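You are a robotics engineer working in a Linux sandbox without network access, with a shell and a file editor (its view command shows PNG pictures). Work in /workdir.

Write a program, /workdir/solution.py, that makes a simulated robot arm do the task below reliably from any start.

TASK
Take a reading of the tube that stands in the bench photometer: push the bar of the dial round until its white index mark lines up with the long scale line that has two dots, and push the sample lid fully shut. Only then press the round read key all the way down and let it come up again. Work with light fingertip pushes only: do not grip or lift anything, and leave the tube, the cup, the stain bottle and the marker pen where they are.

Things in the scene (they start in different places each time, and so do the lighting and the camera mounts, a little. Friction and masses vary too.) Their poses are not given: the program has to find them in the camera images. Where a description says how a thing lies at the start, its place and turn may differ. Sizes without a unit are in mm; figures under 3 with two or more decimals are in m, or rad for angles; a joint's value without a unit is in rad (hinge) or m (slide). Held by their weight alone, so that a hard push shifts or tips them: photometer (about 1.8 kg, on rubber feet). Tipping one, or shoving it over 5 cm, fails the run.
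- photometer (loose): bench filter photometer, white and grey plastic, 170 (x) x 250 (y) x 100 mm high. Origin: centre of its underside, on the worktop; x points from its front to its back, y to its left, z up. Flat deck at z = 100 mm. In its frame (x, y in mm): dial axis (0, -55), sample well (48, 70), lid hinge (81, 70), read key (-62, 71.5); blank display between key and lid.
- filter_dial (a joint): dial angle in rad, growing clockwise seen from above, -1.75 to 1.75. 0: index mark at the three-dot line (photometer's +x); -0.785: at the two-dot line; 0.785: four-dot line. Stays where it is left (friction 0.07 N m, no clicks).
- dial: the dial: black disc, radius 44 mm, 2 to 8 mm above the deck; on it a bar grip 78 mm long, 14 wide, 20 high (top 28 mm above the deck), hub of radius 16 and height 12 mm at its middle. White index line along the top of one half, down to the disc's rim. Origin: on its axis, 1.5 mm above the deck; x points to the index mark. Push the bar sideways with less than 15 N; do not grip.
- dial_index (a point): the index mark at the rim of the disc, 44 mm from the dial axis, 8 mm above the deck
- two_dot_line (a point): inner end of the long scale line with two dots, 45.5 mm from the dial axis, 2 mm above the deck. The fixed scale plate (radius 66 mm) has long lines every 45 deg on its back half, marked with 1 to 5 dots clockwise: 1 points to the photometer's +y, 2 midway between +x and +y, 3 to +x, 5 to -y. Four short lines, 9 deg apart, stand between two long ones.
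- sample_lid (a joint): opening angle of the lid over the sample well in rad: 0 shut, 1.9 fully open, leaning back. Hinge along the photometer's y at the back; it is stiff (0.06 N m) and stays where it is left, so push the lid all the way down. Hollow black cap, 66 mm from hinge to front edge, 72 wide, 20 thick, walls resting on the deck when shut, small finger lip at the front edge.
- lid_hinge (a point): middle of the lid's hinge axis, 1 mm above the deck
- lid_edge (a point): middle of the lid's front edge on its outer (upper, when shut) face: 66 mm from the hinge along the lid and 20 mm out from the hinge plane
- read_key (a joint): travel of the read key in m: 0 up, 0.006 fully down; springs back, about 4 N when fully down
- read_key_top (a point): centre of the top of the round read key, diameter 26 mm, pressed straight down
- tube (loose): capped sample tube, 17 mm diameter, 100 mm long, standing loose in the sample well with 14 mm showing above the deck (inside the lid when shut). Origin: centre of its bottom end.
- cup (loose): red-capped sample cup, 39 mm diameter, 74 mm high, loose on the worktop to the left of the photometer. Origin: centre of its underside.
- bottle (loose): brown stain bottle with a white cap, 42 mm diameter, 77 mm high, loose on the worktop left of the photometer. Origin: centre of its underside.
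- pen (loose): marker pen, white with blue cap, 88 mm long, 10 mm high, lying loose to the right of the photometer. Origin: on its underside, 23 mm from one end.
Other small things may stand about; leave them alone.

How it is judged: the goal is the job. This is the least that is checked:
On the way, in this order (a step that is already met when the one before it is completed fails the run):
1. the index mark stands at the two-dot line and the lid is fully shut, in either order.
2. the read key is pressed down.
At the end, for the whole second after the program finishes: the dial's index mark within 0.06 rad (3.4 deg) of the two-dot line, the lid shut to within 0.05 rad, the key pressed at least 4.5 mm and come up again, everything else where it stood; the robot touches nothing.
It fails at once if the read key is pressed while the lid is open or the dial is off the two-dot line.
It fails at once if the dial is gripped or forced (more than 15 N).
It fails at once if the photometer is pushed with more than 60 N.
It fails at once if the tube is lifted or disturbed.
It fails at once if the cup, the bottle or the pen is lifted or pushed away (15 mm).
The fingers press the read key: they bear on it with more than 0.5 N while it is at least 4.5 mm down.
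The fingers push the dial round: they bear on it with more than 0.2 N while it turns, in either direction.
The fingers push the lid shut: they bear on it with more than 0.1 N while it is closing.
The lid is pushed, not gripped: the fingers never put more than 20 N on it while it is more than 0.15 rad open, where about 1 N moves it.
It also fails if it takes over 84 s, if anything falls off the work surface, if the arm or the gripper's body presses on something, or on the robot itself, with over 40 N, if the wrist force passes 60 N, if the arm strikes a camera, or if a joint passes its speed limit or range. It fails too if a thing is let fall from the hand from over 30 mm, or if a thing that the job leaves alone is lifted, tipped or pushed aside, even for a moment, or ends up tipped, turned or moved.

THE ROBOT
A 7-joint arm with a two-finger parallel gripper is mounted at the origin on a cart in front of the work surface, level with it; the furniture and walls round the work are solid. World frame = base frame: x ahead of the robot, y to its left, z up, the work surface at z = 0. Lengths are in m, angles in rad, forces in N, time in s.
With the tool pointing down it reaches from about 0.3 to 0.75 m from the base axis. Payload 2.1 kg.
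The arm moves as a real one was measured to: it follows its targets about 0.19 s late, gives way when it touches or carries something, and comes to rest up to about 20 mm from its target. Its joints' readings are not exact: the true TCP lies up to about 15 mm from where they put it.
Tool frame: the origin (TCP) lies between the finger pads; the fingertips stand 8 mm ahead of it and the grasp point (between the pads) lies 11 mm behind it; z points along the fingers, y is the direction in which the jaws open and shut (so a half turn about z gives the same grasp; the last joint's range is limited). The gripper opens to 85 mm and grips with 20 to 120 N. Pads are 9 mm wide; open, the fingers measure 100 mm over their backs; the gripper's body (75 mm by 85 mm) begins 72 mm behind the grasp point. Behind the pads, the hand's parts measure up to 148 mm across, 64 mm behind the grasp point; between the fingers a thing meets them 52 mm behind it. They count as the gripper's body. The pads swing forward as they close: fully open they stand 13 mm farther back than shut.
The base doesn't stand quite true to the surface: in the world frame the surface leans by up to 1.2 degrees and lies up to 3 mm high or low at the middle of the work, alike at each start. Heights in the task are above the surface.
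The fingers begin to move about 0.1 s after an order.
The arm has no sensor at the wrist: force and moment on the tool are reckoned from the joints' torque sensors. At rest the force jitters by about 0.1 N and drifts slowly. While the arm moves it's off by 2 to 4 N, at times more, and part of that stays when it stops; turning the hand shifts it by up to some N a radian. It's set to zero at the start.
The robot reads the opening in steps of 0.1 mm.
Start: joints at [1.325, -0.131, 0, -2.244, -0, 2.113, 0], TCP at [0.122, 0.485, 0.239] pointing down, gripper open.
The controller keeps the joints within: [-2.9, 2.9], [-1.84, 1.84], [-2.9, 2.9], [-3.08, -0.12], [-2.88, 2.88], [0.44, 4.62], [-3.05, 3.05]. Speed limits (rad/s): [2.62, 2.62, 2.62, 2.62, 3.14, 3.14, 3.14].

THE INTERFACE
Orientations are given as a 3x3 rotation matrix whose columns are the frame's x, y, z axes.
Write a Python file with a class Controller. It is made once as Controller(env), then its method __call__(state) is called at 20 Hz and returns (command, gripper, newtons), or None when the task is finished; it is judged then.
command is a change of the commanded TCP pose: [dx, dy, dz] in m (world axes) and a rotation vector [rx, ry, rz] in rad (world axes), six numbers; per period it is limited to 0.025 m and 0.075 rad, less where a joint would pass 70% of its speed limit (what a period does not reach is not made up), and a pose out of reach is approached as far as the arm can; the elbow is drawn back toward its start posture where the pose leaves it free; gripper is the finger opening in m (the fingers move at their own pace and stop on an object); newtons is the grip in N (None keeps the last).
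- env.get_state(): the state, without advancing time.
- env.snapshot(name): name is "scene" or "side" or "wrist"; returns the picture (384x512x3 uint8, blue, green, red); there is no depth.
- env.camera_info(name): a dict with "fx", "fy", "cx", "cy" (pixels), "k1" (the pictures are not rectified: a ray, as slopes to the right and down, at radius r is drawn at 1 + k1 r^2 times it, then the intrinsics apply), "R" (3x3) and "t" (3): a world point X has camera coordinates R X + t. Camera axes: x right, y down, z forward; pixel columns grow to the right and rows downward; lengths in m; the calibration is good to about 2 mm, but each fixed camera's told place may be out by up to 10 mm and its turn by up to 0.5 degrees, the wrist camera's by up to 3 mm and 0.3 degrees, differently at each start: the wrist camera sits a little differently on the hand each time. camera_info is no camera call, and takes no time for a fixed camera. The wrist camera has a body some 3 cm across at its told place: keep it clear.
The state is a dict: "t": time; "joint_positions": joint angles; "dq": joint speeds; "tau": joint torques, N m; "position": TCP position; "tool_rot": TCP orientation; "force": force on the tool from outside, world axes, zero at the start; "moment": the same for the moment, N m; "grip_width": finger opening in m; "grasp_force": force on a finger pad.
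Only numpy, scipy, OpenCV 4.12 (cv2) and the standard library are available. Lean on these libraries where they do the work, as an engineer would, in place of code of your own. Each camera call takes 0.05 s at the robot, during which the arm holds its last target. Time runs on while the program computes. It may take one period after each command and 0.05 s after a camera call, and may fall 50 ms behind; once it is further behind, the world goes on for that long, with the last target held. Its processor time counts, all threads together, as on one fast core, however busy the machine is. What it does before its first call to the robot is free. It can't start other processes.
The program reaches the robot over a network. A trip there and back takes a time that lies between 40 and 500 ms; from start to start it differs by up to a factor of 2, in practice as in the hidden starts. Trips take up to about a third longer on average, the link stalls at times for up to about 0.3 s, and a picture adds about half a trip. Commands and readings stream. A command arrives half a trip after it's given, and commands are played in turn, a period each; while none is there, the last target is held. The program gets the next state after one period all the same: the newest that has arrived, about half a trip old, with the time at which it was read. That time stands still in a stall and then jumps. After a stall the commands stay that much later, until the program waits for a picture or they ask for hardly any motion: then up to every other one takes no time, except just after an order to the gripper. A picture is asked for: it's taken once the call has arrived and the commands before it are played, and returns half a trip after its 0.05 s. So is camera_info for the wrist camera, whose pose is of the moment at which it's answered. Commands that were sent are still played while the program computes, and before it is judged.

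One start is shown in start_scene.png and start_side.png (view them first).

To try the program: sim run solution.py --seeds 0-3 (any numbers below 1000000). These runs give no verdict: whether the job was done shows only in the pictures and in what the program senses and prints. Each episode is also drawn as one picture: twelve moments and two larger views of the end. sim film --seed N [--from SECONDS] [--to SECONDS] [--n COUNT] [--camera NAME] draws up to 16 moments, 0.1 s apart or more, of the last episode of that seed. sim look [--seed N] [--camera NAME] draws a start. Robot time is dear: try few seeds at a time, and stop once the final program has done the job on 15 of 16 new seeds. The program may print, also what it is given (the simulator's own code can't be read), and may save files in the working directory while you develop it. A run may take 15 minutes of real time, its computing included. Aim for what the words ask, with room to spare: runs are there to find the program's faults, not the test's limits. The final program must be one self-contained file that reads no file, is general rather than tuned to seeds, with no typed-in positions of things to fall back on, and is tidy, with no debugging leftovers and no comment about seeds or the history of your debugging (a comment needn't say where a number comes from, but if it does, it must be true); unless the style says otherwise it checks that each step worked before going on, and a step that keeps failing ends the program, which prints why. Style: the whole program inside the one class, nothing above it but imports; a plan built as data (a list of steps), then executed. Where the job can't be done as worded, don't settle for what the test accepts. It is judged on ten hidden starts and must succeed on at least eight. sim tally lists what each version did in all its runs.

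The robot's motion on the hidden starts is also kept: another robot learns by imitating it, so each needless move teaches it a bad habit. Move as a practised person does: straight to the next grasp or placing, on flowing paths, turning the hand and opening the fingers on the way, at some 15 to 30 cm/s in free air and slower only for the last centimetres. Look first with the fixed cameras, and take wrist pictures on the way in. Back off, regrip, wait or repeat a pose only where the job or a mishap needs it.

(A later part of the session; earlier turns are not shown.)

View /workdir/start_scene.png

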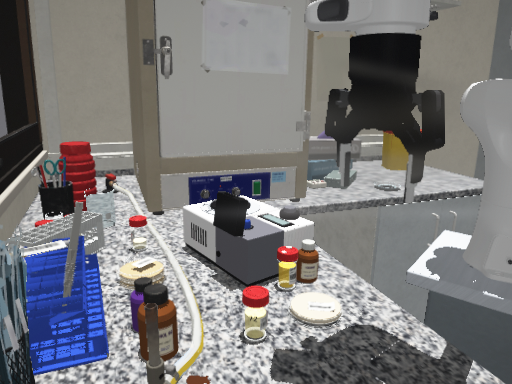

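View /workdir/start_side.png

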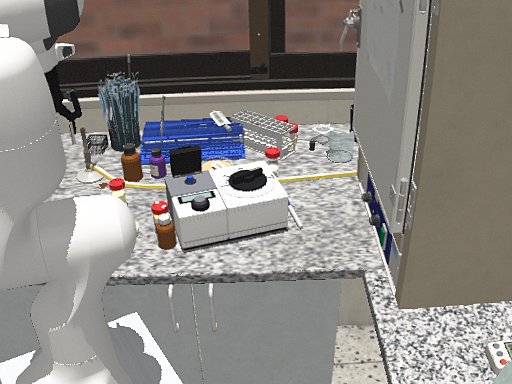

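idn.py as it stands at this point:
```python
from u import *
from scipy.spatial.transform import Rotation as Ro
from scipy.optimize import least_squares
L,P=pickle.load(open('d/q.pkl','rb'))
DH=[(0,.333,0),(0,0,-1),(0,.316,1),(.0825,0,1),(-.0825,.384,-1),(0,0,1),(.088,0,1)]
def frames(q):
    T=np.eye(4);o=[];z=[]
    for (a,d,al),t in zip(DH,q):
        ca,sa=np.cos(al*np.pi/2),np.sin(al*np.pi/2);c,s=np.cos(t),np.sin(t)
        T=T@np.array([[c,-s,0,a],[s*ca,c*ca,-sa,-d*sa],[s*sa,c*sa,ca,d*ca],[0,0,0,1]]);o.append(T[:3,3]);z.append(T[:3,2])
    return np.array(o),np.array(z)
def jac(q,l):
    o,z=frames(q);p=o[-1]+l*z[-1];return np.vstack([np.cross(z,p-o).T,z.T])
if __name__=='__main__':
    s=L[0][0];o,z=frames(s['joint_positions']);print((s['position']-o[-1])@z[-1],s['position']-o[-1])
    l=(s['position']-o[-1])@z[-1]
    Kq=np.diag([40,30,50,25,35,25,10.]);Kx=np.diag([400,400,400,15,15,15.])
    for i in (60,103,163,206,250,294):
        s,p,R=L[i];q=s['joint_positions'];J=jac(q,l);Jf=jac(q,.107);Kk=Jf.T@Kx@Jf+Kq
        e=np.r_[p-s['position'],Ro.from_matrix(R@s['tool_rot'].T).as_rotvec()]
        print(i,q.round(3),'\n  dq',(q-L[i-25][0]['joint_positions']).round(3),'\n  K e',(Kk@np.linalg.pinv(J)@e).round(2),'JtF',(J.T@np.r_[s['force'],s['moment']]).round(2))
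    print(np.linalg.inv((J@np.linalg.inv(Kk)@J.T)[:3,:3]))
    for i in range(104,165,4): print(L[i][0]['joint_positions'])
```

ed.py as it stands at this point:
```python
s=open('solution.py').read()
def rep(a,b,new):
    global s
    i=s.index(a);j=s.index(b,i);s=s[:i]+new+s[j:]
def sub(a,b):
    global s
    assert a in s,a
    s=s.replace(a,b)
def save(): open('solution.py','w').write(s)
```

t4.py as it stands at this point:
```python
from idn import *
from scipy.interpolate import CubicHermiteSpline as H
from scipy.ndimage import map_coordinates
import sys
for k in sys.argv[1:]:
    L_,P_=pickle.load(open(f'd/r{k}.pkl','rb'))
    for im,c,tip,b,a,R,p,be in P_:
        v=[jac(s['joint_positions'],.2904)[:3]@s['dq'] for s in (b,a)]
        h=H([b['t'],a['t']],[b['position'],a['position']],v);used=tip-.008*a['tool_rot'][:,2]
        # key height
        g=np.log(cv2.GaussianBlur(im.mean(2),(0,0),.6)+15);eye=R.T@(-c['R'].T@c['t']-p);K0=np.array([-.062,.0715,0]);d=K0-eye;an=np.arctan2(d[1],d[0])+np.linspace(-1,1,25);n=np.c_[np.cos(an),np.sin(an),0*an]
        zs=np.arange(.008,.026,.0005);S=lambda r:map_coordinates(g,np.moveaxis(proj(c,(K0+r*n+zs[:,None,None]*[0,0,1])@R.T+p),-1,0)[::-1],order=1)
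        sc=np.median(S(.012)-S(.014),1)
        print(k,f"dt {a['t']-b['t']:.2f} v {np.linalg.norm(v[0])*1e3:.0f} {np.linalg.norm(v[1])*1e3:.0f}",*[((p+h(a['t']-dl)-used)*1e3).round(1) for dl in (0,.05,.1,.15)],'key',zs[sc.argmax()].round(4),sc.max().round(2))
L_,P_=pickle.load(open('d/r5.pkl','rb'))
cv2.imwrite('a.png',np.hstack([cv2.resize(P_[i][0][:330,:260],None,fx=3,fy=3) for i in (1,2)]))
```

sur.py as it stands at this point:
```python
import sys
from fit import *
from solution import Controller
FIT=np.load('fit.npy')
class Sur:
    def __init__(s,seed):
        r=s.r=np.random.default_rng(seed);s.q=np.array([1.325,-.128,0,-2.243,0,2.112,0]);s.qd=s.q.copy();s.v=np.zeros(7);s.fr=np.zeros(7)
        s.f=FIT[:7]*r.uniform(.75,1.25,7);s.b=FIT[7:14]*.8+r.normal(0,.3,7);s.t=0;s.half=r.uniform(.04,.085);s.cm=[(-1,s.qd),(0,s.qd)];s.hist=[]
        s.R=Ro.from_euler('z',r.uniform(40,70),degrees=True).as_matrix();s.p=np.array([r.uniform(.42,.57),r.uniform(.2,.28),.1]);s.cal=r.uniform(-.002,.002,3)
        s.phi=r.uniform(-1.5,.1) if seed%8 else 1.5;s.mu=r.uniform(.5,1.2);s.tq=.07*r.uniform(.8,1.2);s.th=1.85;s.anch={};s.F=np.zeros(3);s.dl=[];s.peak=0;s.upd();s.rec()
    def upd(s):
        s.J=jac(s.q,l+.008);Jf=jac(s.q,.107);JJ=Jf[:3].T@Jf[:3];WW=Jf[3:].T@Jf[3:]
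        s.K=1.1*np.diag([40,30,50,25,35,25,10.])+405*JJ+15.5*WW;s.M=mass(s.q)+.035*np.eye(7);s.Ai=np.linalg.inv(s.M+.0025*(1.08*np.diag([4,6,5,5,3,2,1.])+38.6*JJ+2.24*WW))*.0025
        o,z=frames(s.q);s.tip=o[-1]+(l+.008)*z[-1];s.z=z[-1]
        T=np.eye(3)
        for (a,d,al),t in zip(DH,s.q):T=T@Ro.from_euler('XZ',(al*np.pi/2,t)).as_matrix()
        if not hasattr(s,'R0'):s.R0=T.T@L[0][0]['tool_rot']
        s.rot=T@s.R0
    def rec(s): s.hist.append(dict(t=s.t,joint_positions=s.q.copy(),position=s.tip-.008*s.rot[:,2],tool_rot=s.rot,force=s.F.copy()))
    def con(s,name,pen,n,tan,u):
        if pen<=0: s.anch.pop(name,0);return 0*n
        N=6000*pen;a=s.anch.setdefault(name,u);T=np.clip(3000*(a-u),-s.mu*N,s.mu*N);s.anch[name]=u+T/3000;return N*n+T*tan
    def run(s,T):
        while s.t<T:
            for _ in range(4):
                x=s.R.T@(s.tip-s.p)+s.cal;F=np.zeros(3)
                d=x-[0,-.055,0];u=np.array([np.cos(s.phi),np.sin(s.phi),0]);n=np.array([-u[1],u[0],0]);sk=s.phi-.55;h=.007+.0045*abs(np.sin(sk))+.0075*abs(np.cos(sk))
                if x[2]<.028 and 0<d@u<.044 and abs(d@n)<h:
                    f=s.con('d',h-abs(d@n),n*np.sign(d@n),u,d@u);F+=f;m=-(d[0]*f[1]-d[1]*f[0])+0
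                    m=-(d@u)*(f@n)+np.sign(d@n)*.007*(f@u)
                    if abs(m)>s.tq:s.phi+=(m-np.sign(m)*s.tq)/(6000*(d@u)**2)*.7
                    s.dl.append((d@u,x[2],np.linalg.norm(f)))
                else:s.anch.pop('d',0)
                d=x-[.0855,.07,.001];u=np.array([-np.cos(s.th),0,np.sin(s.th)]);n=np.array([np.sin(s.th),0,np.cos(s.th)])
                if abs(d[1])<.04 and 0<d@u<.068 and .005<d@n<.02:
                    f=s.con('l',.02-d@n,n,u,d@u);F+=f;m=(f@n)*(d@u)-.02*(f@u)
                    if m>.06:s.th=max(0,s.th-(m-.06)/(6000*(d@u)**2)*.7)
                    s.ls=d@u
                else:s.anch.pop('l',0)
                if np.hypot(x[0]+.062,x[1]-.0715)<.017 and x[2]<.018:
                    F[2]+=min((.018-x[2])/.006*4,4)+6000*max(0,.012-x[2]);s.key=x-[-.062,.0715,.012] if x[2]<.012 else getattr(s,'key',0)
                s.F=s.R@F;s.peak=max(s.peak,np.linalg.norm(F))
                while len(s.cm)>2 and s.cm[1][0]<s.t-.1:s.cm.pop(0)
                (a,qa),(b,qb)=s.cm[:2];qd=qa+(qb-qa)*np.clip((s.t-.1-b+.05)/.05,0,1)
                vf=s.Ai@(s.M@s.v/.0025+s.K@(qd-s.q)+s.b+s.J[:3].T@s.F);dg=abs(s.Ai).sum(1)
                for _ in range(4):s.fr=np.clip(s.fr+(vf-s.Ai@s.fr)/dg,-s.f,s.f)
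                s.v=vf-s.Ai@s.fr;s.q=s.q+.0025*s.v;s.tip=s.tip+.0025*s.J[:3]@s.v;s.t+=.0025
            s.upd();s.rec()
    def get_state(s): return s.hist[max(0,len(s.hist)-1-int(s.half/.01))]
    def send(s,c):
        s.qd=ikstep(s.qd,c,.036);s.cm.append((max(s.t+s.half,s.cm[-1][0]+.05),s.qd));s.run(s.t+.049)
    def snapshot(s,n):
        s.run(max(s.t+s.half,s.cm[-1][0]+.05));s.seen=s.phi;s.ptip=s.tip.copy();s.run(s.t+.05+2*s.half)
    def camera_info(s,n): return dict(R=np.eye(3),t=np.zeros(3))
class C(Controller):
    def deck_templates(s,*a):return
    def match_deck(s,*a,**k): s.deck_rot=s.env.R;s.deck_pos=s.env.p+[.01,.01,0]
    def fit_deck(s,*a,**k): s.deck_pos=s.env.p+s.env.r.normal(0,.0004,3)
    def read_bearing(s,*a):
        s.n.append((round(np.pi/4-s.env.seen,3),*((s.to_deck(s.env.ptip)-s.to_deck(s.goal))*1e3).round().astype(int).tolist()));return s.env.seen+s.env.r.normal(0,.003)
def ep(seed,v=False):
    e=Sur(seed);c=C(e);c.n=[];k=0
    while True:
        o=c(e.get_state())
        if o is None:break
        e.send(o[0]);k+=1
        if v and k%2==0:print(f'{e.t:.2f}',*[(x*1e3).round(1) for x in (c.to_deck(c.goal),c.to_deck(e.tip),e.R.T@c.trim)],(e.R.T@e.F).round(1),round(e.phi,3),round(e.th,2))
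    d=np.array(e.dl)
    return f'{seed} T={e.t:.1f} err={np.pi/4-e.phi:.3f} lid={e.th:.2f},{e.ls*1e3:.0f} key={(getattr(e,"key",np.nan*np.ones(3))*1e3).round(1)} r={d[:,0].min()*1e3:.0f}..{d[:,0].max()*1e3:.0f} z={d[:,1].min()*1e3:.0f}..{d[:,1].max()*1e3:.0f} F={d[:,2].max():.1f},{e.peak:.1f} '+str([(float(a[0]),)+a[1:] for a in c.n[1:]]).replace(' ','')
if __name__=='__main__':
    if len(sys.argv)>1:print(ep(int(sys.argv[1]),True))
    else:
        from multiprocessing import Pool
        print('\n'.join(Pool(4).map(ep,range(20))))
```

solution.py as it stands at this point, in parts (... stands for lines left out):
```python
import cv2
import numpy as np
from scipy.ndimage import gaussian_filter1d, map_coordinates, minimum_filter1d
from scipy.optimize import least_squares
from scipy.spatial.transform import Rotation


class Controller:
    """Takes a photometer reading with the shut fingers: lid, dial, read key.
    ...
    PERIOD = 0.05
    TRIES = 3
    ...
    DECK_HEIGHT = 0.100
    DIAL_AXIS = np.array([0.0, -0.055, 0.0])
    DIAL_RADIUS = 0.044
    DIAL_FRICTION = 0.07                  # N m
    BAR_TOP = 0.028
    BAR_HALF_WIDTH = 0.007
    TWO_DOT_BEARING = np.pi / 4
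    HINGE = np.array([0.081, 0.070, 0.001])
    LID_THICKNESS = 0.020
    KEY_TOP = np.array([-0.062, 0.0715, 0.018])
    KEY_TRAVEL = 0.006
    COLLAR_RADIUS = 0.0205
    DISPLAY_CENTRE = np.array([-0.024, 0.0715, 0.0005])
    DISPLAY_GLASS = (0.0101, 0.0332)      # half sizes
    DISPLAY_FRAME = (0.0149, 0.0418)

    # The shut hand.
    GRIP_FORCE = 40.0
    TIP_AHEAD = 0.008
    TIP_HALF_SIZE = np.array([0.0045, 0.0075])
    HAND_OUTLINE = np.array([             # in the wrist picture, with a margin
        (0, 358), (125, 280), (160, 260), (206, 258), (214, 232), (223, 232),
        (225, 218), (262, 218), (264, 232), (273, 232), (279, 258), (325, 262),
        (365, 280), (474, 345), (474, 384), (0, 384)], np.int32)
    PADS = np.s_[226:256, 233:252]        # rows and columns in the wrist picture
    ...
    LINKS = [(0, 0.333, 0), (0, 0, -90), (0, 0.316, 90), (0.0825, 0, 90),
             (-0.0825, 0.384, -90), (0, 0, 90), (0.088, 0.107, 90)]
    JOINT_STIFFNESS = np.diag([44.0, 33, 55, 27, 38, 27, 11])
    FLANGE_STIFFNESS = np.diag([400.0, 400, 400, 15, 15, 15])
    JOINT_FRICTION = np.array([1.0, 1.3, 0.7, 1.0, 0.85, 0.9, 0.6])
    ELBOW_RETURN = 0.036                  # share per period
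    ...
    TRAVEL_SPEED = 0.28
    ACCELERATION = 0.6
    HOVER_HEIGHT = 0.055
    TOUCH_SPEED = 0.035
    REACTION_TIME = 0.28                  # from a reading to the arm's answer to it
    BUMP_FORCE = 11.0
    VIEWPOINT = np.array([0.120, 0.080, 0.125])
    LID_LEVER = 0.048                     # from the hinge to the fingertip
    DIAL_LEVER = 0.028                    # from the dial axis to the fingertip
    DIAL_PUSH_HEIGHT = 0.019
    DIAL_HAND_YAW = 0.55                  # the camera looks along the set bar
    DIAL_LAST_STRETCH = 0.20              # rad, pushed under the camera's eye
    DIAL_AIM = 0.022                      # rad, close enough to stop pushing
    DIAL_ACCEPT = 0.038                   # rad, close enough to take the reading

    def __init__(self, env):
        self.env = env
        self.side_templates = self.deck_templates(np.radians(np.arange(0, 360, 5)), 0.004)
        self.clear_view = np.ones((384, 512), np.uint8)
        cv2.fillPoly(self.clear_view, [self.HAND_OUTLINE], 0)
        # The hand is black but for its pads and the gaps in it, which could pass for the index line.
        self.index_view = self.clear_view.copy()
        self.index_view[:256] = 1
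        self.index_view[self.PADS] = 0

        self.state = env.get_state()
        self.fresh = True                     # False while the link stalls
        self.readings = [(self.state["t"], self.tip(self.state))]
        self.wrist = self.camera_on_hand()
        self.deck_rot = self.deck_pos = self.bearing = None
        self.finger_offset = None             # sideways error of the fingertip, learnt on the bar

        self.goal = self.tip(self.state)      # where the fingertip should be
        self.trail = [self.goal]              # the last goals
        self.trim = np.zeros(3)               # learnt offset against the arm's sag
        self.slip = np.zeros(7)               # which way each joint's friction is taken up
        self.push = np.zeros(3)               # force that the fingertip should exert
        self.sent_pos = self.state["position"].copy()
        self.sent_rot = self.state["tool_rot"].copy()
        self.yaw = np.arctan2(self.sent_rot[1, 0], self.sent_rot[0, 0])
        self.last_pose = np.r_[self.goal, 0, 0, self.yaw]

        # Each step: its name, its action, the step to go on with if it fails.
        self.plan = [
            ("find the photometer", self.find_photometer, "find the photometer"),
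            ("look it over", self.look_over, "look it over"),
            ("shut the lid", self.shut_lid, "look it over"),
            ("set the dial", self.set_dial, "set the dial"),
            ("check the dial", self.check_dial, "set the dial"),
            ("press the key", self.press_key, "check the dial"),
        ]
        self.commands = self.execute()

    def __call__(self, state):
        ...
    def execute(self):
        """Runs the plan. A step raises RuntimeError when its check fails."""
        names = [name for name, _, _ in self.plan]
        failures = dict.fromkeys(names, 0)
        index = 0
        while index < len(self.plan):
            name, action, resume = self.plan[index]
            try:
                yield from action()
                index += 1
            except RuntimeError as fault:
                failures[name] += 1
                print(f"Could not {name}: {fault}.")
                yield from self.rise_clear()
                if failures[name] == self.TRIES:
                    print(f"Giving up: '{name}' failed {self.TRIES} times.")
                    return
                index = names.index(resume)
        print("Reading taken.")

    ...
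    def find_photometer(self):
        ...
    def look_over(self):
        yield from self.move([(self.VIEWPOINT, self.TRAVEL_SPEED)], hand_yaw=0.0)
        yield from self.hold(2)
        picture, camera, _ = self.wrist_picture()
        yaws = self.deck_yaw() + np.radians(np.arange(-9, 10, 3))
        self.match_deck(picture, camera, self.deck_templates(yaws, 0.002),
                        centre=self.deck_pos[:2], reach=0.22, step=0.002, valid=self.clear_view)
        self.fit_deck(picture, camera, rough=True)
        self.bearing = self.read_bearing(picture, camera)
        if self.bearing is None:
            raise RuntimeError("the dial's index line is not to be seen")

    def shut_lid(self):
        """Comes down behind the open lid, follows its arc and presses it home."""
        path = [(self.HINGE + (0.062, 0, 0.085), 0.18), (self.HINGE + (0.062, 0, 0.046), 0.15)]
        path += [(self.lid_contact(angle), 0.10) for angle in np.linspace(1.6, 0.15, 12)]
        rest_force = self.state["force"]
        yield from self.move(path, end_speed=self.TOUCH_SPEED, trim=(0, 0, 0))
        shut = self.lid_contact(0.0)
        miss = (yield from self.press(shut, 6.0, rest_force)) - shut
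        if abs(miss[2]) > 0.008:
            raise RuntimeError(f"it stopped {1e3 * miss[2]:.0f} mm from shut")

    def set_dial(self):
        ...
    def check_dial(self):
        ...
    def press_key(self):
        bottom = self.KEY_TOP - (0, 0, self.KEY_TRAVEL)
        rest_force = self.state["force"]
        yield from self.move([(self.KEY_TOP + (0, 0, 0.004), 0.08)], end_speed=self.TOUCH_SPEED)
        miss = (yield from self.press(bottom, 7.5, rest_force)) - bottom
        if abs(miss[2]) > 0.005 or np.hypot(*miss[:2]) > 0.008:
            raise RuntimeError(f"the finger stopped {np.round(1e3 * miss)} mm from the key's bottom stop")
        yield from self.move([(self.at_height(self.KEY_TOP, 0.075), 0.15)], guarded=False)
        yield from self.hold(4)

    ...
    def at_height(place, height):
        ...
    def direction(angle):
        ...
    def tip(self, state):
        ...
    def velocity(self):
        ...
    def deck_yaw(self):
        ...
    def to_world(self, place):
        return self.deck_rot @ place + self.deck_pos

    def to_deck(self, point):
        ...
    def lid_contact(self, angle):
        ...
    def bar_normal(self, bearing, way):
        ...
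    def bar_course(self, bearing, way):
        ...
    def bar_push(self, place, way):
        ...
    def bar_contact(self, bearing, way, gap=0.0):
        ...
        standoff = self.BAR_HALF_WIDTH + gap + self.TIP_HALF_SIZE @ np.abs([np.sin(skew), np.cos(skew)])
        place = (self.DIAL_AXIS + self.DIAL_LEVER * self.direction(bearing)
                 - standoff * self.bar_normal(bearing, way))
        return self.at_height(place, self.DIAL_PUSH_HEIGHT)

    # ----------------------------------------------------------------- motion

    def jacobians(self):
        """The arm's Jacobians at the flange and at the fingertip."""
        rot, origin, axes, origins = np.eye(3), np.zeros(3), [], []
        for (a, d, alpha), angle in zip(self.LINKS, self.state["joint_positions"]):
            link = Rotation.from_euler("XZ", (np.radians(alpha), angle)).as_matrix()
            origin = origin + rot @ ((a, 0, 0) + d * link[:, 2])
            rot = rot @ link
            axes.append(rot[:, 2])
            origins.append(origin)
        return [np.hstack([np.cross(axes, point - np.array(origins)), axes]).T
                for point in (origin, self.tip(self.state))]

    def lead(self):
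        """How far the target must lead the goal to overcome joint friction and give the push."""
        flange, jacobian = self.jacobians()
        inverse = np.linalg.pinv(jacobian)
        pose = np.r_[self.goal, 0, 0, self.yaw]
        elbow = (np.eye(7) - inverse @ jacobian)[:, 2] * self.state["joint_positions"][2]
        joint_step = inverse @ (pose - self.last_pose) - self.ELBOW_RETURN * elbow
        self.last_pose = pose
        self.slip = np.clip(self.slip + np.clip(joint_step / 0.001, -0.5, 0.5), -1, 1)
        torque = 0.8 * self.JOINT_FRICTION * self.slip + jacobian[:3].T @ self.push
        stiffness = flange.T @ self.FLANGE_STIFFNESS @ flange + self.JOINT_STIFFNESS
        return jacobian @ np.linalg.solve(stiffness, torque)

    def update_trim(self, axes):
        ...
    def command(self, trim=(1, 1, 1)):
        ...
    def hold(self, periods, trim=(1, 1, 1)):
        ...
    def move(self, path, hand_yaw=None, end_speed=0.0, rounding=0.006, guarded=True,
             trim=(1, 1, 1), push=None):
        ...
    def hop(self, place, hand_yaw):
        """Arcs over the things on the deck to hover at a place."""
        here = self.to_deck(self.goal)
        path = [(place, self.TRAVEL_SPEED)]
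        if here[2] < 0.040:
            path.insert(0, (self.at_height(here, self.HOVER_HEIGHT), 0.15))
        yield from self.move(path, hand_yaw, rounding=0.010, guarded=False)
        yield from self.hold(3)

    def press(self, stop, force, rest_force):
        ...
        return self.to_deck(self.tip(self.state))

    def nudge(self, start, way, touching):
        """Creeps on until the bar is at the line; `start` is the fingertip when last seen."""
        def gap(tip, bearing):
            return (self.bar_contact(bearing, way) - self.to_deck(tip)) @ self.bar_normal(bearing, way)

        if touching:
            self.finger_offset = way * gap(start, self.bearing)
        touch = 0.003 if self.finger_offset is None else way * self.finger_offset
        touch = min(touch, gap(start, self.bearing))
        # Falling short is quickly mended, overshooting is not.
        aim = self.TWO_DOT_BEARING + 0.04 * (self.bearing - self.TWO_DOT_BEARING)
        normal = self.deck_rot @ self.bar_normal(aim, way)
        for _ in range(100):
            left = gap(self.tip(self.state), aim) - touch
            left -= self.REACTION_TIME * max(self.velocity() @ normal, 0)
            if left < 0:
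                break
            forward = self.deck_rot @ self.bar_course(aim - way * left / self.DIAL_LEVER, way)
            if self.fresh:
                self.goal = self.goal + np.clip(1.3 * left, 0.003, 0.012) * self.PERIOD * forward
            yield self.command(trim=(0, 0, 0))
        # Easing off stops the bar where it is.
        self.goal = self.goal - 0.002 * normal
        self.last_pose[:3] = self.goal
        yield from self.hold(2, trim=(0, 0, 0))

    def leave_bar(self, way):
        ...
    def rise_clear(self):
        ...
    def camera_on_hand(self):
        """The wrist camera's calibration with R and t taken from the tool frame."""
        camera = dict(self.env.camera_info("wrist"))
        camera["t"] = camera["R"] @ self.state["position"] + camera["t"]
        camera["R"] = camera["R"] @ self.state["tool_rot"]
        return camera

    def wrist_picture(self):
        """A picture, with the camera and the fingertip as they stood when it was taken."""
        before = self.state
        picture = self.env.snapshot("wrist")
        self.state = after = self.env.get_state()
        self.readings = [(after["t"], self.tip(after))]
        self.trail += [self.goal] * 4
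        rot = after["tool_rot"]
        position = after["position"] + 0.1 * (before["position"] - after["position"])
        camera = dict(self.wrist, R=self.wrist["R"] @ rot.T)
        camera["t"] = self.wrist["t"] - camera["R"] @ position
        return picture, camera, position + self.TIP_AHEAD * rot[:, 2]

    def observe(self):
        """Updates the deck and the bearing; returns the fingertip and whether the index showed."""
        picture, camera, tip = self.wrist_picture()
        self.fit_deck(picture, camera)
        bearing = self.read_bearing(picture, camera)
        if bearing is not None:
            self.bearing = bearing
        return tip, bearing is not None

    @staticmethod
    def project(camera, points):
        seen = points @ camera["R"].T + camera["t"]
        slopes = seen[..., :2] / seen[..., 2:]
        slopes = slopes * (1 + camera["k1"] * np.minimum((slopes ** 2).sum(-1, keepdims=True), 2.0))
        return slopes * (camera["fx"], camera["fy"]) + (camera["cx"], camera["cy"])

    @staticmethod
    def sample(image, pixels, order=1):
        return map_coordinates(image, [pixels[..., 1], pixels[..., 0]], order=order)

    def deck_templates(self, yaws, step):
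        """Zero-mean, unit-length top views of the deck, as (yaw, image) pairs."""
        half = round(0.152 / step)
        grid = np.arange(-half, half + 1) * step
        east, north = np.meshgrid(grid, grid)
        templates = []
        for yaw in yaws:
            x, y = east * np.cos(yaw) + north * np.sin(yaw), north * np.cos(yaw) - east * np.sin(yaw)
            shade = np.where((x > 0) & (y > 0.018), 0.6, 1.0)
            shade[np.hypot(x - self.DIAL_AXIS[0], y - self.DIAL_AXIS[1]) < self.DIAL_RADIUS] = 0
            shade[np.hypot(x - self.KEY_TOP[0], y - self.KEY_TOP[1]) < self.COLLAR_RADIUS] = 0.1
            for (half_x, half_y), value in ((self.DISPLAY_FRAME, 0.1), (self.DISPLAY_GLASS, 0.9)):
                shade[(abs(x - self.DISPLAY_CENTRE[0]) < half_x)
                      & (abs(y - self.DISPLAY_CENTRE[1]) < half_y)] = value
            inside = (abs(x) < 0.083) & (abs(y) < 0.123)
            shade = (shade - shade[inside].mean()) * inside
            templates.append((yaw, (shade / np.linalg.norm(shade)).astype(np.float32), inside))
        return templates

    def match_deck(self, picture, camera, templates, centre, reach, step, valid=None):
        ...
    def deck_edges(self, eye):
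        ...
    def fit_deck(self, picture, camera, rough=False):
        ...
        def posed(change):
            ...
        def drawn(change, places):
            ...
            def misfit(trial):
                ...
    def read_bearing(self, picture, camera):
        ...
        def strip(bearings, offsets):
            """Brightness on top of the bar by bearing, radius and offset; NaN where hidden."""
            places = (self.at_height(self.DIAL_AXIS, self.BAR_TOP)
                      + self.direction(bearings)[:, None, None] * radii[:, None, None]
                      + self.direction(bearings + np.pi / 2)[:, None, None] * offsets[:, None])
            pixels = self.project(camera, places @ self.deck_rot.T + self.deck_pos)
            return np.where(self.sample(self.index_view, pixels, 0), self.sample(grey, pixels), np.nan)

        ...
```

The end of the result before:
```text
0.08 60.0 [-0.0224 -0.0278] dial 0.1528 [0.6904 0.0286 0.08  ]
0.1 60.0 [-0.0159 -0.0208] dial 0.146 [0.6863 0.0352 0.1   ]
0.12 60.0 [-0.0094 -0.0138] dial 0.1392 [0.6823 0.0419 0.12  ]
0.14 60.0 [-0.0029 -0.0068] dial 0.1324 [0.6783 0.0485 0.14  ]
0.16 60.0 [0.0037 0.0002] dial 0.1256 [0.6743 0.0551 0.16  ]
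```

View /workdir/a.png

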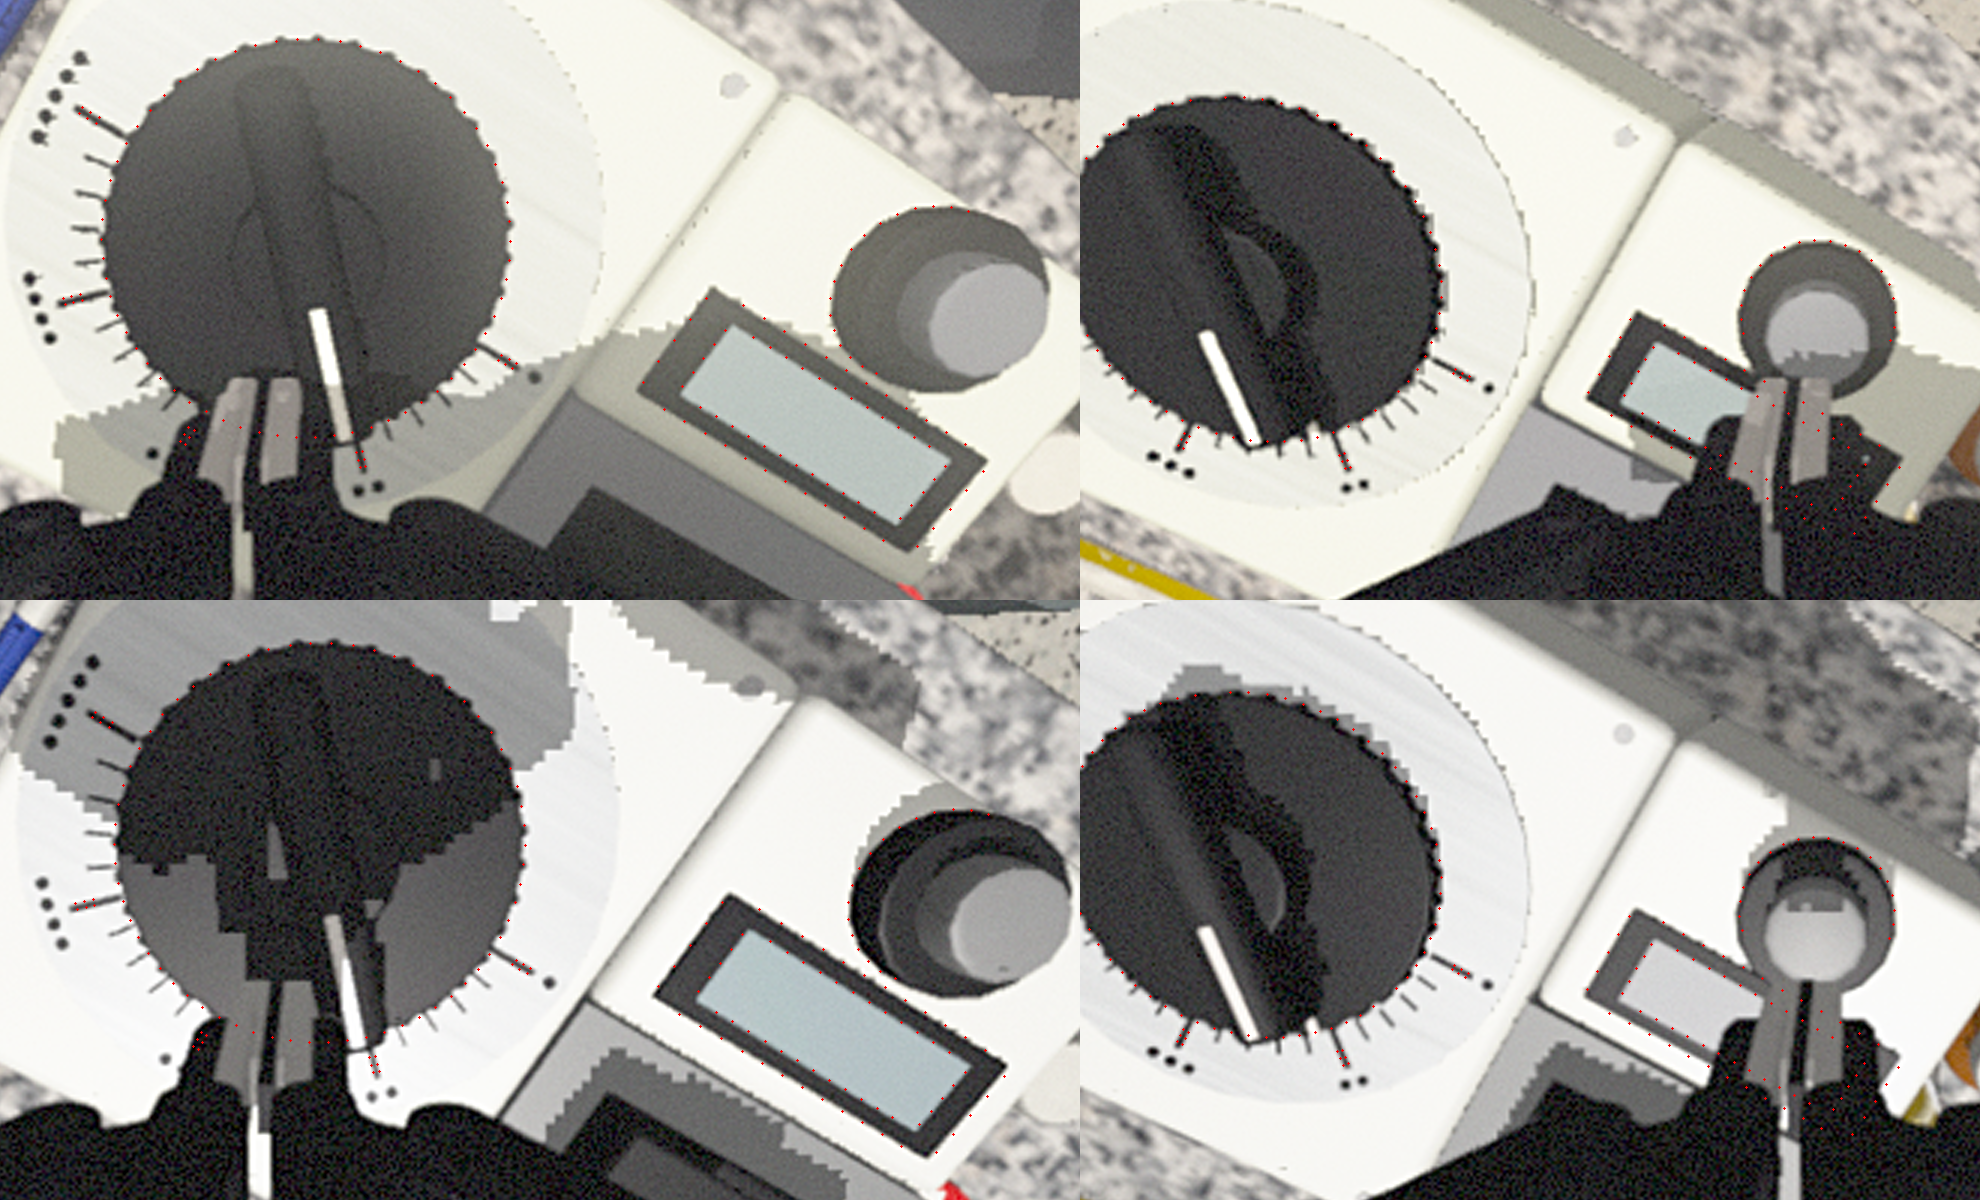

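```bash
cd /workdir; cat > t6.py <<'E'
from idn import *
I=[P[4][0],P[2][0]]+[pickle.load(open(f'd/r{k}.pkl','rb'))[1][i][0] for k in(4,5) for i in (0,)]
o=[]
for im in I:
    r=cv2.resize((255*(im[215:275,205:280]/255.)**.5).astype('u1'),None,fx=12,fy=12,interpolation=cv2.INTER_NEAREST)
    for v in range(215,275,5):cv2.putText(r,str(v),(0,(v-215)*12+10),0,.4,(0,0,255));cv2.line(r,(30,(v-215)*12+6),(900,(v-215)*12+6),(0,0,150))
    for v in range(205,280,5):cv2.putText(r,str(v),((v-205)*12,24),0,.4,(0,0,255));cv2.line(r,((v-205)*12+6,30),((v-205)*12+6,720),(0,0,150))
    o.append(r)
cv2.imwrite('a.png',np.vstack([np.hstack(o[:2]),np.hstack(o[2:])]))
im,c,a,b=P[4];print(proj(c,b['position']+np.array([[-.0045,0,.008],[-.0045,.0075,.008],[-.0045,0,-.03]])@b['tool_rot'].T))
E
python3 t6.py
```

View /workdir/a.png

```text
[[240.7176 223.1805]
 [228.8118 223.1834]
 [237.0707 251.0378]]
```

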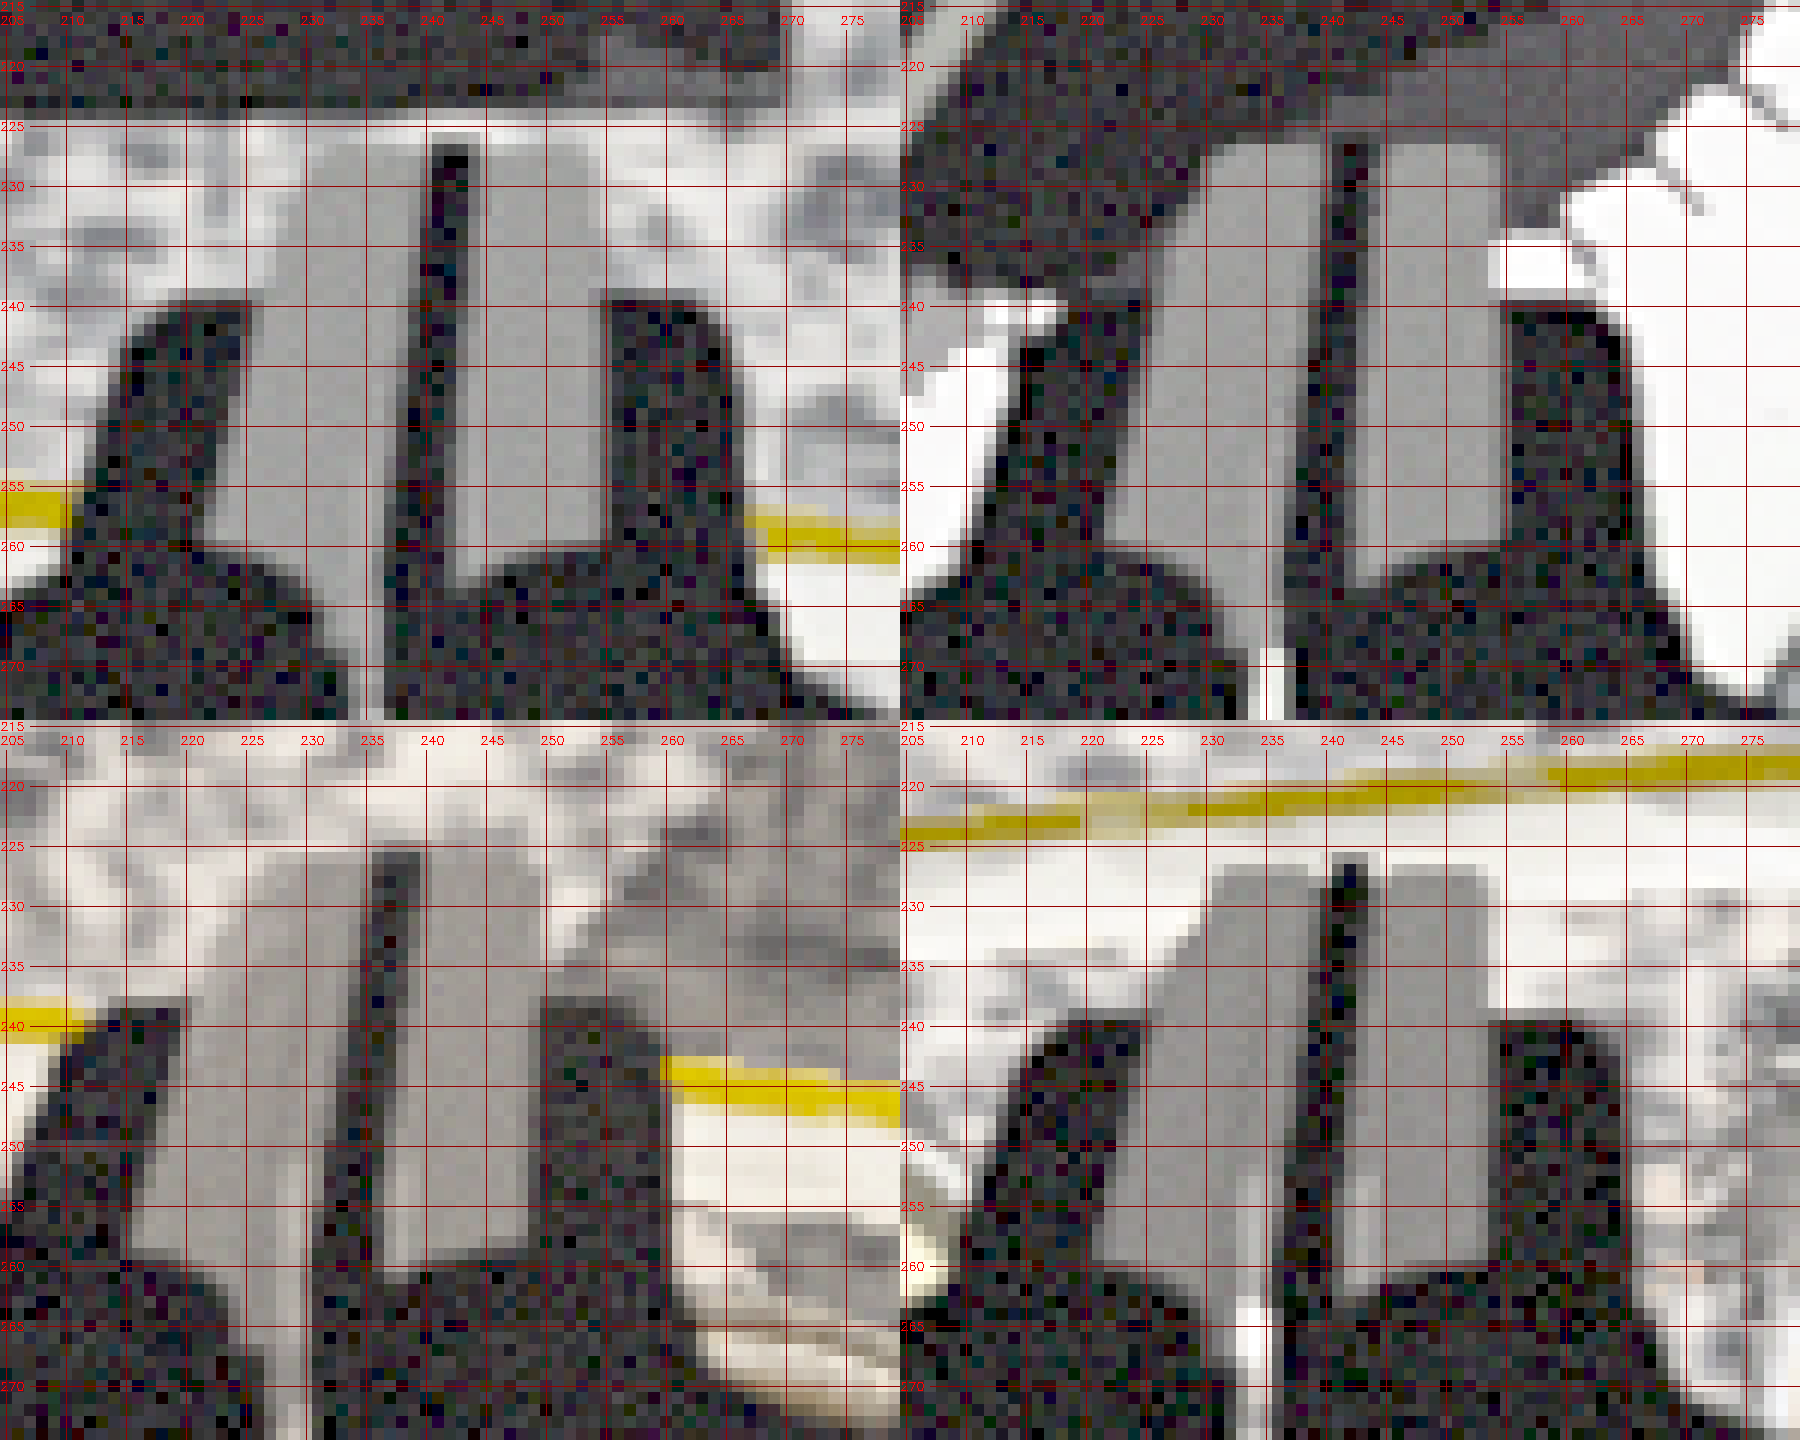

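```bash
cd /workdir; python3 - <<'E'
from ed import *
sub("from scipy.ndimage","from scipy.interpolate import CubicHermiteSpline\nfrom scipy.ndimage")
rep("    PADS = ","\n    # The arm",'''    PAD_OUTLINES = [                      # in the wrist picture, with the camera where told
        [(229, 224), (238, 224), (234, 258), (226, 257), (220, 255)],
        [(243, 224), (251, 224), (252, 255), (246, 256), (240, 259)]]
    PAD_SURROUND = [(229, 225), (251, 225), (252, 238), (260, 238), (261, 263), (238, 263),
                    (238, 259), (226, 259), (226, 263), (211, 263), (215, 238), (225, 238)]
    PAD_DEPTH = 0.145                     # from the wrist camera
    PICTURE_AGE = 0.10                    # how much older a picture is than the state after it
''')
sub("self.index_view[self.PADS] = 0","self.index_view[226:256, 233:252] = 0")
sub("        self.finger_offset = None             # sideways error of the fingertip, learnt on the bar\n","")
rep("        if touching:\n","        # Falling short",'''        touch = gap(start, self.bearing) if touching else min(gap(start, self.bearing), 0.001)
''')
sub('''`start` is the fingertip when last seen."""''','''`start` is the fingertip when last seen."""''')
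sub("np.clip(1.3 * left, 0.003, 0.012)","np.clip(1.6 * left, 0.0035, 0.014)")
sub("self.goal - 0.002 * normal","self.goal - 0.0012 * normal")
sub("aim = self.TWO_DOT_BEARING + 0.04 *","aim = self.TWO_DOT_BEARING + 0.03 *")
sub("DIAL_LAST_STRETCH = 0.20","DIAL_LAST_STRETCH = 0.14")
sub("DIAL_LEVER = 0.028","DIAL_LEVER = 0.029")
rep("    def jacobians","        rot, origin",'''    def jacobians(self, state):
        """The arm's Jacobians at the flange and at the fingertip."""
''')
sub('zip(self.LINKS, self.state["joint_positions"])','zip(self.LINKS, state["joint_positions"])')
sub("(origin, self.tip(self.state))]","(origin, self.tip(state))]")
sub("self.jacobians()","self.jacobians(self.state)")
rep("    def wrist_picture","    def observe",'''    def wrist_picture(self):
        """A picture, with the tool's rotation and the fingertip as they were when it was taken."""
        before = self.state
        picture = self.env.snapshot("wrist")
        self.state = after = self.env.get_state()
        self.readings = [(after["t"], self.tip(after))]
        self.trail += [self.goal] * 4
        twists = [self.jacobians(state)[1] @ state["dq"] for state in (before, after)]
        turned = Rotation.from_matrix(before["tool_rot"] @ after["tool_rot"].T).as_rotvec()
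        span = max(after["t"] - before["t"], self.PICTURE_AGE)
        poses = [np.r_[self.tip(before), turned], np.r_[self.tip(after), 0, 0, 0]]
        pose = CubicHermiteSpline([-span, 0], poses, twists)(-self.PICTURE_AGE)
        return picture, Rotation.from_rotvec(pose[3:]).as_matrix() @ after["tool_rot"], pose[:3]

    def wrist_camera(self, rot, tip):
        """The wrist camera in the world for this pose of the hand."""
        camera = dict(self.wrist, R=self.wrist["R"] @ rot.T)
        camera["t"] = self.wrist["t"] + self.mount_error - camera["R"] @ (tip - self.TIP_AHEAD * rot[:, 2])
        return camera

    def find_mount_error(self, picture):
        """How far the wrist camera sits off its told place, judged by where the pads show."""
        pads, surround = np.zeros((2, *picture.shape[:2]), np.float32)
        cv2.fillPoly(pads, np.array(self.PAD_OUTLINES, np.int32), 1)
        cv2.fillPoly(surround, [np.array(self.PAD_SURROUND, np.int32)], 1)
        left, top, width, height = cv2.boundingRect(np.array(self.PAD_SURROUND, np.int32))
        box, reach = np.s_[top:top + height, left:left + width], 10
        window = picture[top - reach:top + height + reach, left - reach:left + width + reach]
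        scores = cv2.matchTemplate(np.sqrt(window.mean(axis=2, dtype=np.float32)), pads[box],
                                   cv2.TM_CCOEFF_NORMED, mask=surround[box])
        _, likeness, _, spot = cv2.minMaxLoc(np.nan_to_num(scores, posinf=0))
        if likeness < 0.6:
            raise RuntimeError("the shut fingers do not show in the wrist picture")
        return np.r_[np.subtract(spot, reach) * self.PAD_DEPTH / self.wrist["fx"], 0]

''')
sub('''        picture, camera, tip = self.wrist_picture()
''','''        picture, rot, tip = self.wrist_picture()
        camera = self.wrist_camera(rot, tip)
''')
sub('''        yield from self.hold(2)
        picture, camera, _ = self.wrist_picture()
''','''        picture, rot, tip = self.wrist_picture()
        self.mount_error = self.find_mount_error(picture)
        camera = self.wrist_camera(rot, tip)
''')
sub("        self.wrist = self.camera_on_hand()\n","        self.wrist = self.camera_on_hand()\n        self.mount_error = None\n")
sub('''rounding=0.010, guarded=False)
        yield from self.hold(3)''','''rounding=0.010, guarded=False)
        yield self.command()''')
sub("self.press(shut, 6.0,","self.press(shut, 7.5,")
sub("self.press(bottom, 7.5,","self.press(bottom, 9.0,")
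sub("abs(miss[2]) > 0.005 or","abs(miss[2]) > 0.006 or")
rep('''        yield from self.move([(self.at_height(self.KEY_TOP, 0.075)''',"    # -----",'''
    def release_key(self):
        yield from self.move([(self.at_height(self.KEY_TOP, 0.085), 0.20)], guarded=False)
        yield from self.hold(3)
        picture, rot, tip = self.wrist_picture()
        camera = self.wrist_camera(rot, tip)
        self.fit_deck(picture, camera)
        if self.read_key_height(picture, camera) < self.KEY_TOP[2] - 0.75 * self.KEY_TRAVEL:
            raise RuntimeError("the key has not come up again")

''')
sub('''self.press_key, "check the dial"),
''','''self.press_key, "check the dial"),
            ("let the key up", self.release_key, "let the key up"),
''')
sub("    COLLAR_RADIUS","    KEY_RADIUS = 0.013\n    COLLAR_RADIUS")
sub("self.KEY_TOP = " if 0 else "0.0715, 0.018])","0.0715, 0.018])")
sub('''    def read_bearing(''','''    def read_key_height(self, picture, camera):
        """Height of the key's top, from where its far edge stands against the black collar."""
        shade = np.log(cv2.GaussianBlur(picture.mean(axis=2), (0, 0), 0.6) + 15)
        sight = self.KEY_TOP - self.to_deck(-camera["R"].T @ camera["t"])
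        normals = self.direction(np.arctan2(sight[1], sight[0]) + np.linspace(-1, 1, 25))
        heights = np.arange(0.008, 0.026, 0.0005)
        centres = np.array([self.at_height(self.KEY_TOP, height) for height in heights])[:, None]
        inside, outside = (
            self.sample(shade, self.project(camera, self.to_world(centres + radius * normals)))
            for radius in (self.KEY_RADIUS - 0.001, self.KEY_RADIUS + 0.001))
        return heights[np.median(inside - outside, axis=1).argmax()]

    def read_bearing(''')
sub("return self.deck_rot @ place + self.deck_pos","return place @ self.deck_rot.T + self.deck_pos")
sub("self.project(camera, places @ self.deck_rot.T + self.deck_pos)","self.project(camera, self.to_world(places))")
import ed;ed.save()
w=open('wrap.txt').read()
w=w.replace("s.pics.append([r[0],r[1],r[2],b,s.state]); return r","s.pics.append([r[0],None,r[2],b,s.state]); return r\n    def find_mount_error(s,p):\n        r=super().find_mount_error(p); print('  mount',(r*1e3).round(1)); return r\n    def read_key_height(s,p,c):\n        r=super().read_key_height(p,c); s.pics[-1][1]=c; s.pics[-1]+=[s.deck_rot,s.deck_pos,r]; print('  key',round(r,4)); return r")
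w=w.replace("r=super().read_bearing(p,c);","r=super().read_bearing(p,c); s.pics[-1][1]=c;")
w=w.replace("'togo',None if r is None else round(np.pi/4-r,3))","'togo',None if r is None else (round(float(np.pi/4-r),3), round(float((s.bar_contact(r,1)-s.to_deck(s.pics[-1][2]))@s.bar_normal(r,1))*1e3,1)))")
open('wrap.txt','w').write(w)
u=open('sur.py').read()
u=u.replace("joint_positions=s.q.copy(),","joint_positions=s.q.copy(),dq=s.v.copy(),").replace("s.cal=r.uniform(-.002,.002,3)","s.cal=r.uniform(-.002,.002,3)*[.5,.5,1.3]").replace("    def deck_templates","    def find_mount_error(s,p):return np.zeros(3)\n    def read_key_height(s,*a):return .017\n    def deck_templates")
open('sur.py','w').write(u)
E
cat > t7.py <<'E'
from idn import *
from solution import Controller
D=pickle.load(open('d/p0.pkl','rb'))
class E:
    def get_state(s): return D['st']
    def camera_info(s,n): return D[n][1]
C=Controller(E());m=cv2.minMaxLoc
def mm(x): r=m(x);print(round(r[1],2),end=' ');return r
cv2.minMaxLoc=mm
for I in [[p[0] for p in P[1:]]]+[[p[0] for p in pickle.load(open(f'd/r{k}.pkl','rb'))[1]] for k in(4,5)]:
    for im in I: print((C.find_mount_error(im)*1e3).round(1)[:2],end='  ')
    print()
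E
export OMP_NUM_THREADS=1 OPENBLAS_NUM_THREADS=1; python3 t7.py; python3 sur.py | grep -v "Reading taken"
```

```text
0.92 [1. 2.]  0.92 [1. 2.]  0.92 [1. 2.]  0.93 [1. 2.]  0.92 [1. 2.]  
0.9 [-2.   1.5]  0.91 [-2.   1.5]  0.9 [-2.   1.5]  0.9 [-2.   1.5]  0.9 [-2.   1.5]  0.9 [-2.   1.5]  
0.92 [0.5 2. ]  0.9 [0.5 2. ]  0.89 [0.5 2. ]  0.91 [0.5 2. ]  0.89 [0.5 2. ]  0.91 [0.5 2. ]  
0 T=15.1 err=0.009 lid=0.00,48 key=[ 0.2 -1.3 -0. ] r=31..32 z=16..17 F=3.9,9.9 [(-0.715,-2,3,-1),(-0.277,-2,2,-1),(0.009,3,2,0),(0.009,4,-1,0)]
1 T=16.8 err=-0.010 lid=0.00,49 key=[-1.5 -0.7 -0. ] r=26..28 z=18..22 F=4.6,9.7 [(1.837,-3,4,0),(0.308,-1,-5,-3),(0.025,0,-3,-2),(-0.009,1,-2,-2),(-0.01,6,-3,2)]
2 T=15.7 err=0.008 lid=0.00,49 key=[ 1.6 -0.1 -0.1] r=27..28 z=16..20 F=4.5,9.7 [(1.468,-3,1,-3),(0.246,0,-3,0),(0.009,0,0,1),(0.008,6,-3,2)]
3 T=14.6 err=0.016 lid=0.00,48 key=[ 3.7 -1.4 -0. ] r=32..32 z=13..18 F=3.3,9.8 [(0.728,-3,4,-3),(0.239,2,-1,1),(0.017,1,3,1),(0.016,4,-4,2)]
4 T=15.8 err=0.002 lid=0.00,49 key=[-0.4  0.6 -0. ] r=29..29 z=16..21 F=3.3,10.1 [(0.777,-2,4,-3),(0.197,1,-1,0),(0.002,1,2,0),(0.002,6,-2,2)]
5 T=16.0 err=0.006 lid=0.00,47 key=[ 0.7 -2.1 -0. ] r=28..29 z=16..19 F=3.6,10.1 [(1.851,-3,3,-2),(0.243,-1,-3,-3),(0.006,0,0,-2),(0.006,4,-5,1)]
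6 T=15.6 err=0.013 lid=0.00,46 key=[ 1.4 -0.5 -0. ] r=27..30 z=19..22 F=3.8,9.9 [(2.09,-1,2,-2),(0.236,0,-1,0),(0.014,0,2,1),(0.013,4,-2,3)]
7 T=15.6 err=0.005 lid=0.00,45 key=[ 0.6  2.3 -0. ] r=24..27 z=14..17 F=3.6,9.6 [(2.029,-2,2,-1),(0.167,-2,-3,-2),(0.005,-2,-1,-1),(0.005,6,-3,2)]
8 T=15.3 err=-0.010 lid=0.00,45 key=[-1.2  2.  -0. ] r=33..33 z=21..24 F=3.4,9.8 [(-0.715,6,0,-3),(-0.316,-3,4,0),(-0.01,2,3,0),(-0.01,6,-1,0)]
9 T=15.3 err=0.012 lid=0.00,49 key=[ 1.2  0.7 -0. ] r=28..29 z=17..20 F=4.4,10.1 [(1.033,-4,5,-3),(0.219,0,-2,1),(0.013,0,1,1),(0.012,4,-2,2)]
10 T=14.7 err=0.013 lid=0.00,47 key=[ 0.3 -0.6 -0.1] r=29..30 z=14..19 F=4.2,10.0 [(0.92,-4,3,-3),(0.25,1,-3,1),(0.014,1,0,1),(0.013,4,-4,2)]
11 T=16.6 err=-0.008 lid=0.00,51 key=[ 0.5  1.6 -0. ] r=27..28 z=20..23 F=3.9,9.6 [(1.958,-2,-1,-2),(0.216,-2,-3,0),(0.021,-1,-1,1),(-0.008,-2,-1,1),(-0.008,5,-3,3)]
12 T=15.3 err=0.003 lid=0.00,48 key=[-2.1 -0.9 -0. ] r=29..30 z=16..20 F=4.0,9.7 [(0.771,-6,3,-1),(0.276,1,-2,-1),(0.004,2,0,-1),(0.003,6,-3,1)]
13 T=15.4 err=0.020 lid=0.00,47 key=[ 0.3  0.4 -0.1] r=28..29 z=15..17 F=3.9,9.9 [(1.043,-3,3,-1),(0.219,-1,-3,-1),(0.021,-1,0,0),(0.02,4,-3,1)]
14 T=15.9 err=-0.006 lid=0.00,47 key=[ 2.8 -1.1 -0.1] r=33..34 z=17..21 F=3.6,9.6 [(0.859,-1,0,-2),(0.313,3,-2,1),(0.029,3,1,1),(-0.006,3,2,1),(-0.006,6,-3,3)]
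15 T=15.5 err=-0.004 lid=0.00,47 key=[ 0.5  1.6 -0. ] r=30..30 z=14..19 F=4.0,9.7 [(0.832,-3,5,-3),(0.252,1,-3,0),(0.026,1,0,0),(-0.004,1,1,0),(-0.004,5,-2,2)]
16 T=15.1 err=-0.016 lid=0.00,51 key=[ 0.4 -0.6 -0.1] r=31..31 z=20..21 F=3.7,10.2 [(-0.715,-3,2,-1),(-0.261,-3,2,0),(-0.017,1,2,0),(-0.016,7,-4,0)]
17 T=16.1 err=0.005 lid=0.00,49 key=[ 2.  -2.4 -0. ] r=29..30 z=15..18 F=4.7,10.0 [(1.546,-3,-1,0),(0.305,2,-3,0),(0.006,2,0,1),(0.005,5,-3,2)]
18 T=15.7 err=-0.003 lid=0.00,47 key=[-0.1  1.2 -0. ] r=26..28 z=14..17 F=4.0,10.0 [(1.284,1,4,-2),(0.087,-1,0,-3),(-0.002,-2,2,-2),(-0.003,5,2,1)]
19 T=15.8 err=0.001 lid=0.00,45 key=[ 0.7  0.5 -0. ] r=26..27 z=13..18 F=3.9,9.8 [(2.142,-2,2,-1),(0.166,-2,-3,-3),(0.002,-2,-1,-2),(0.001,4,-3,1)]
```

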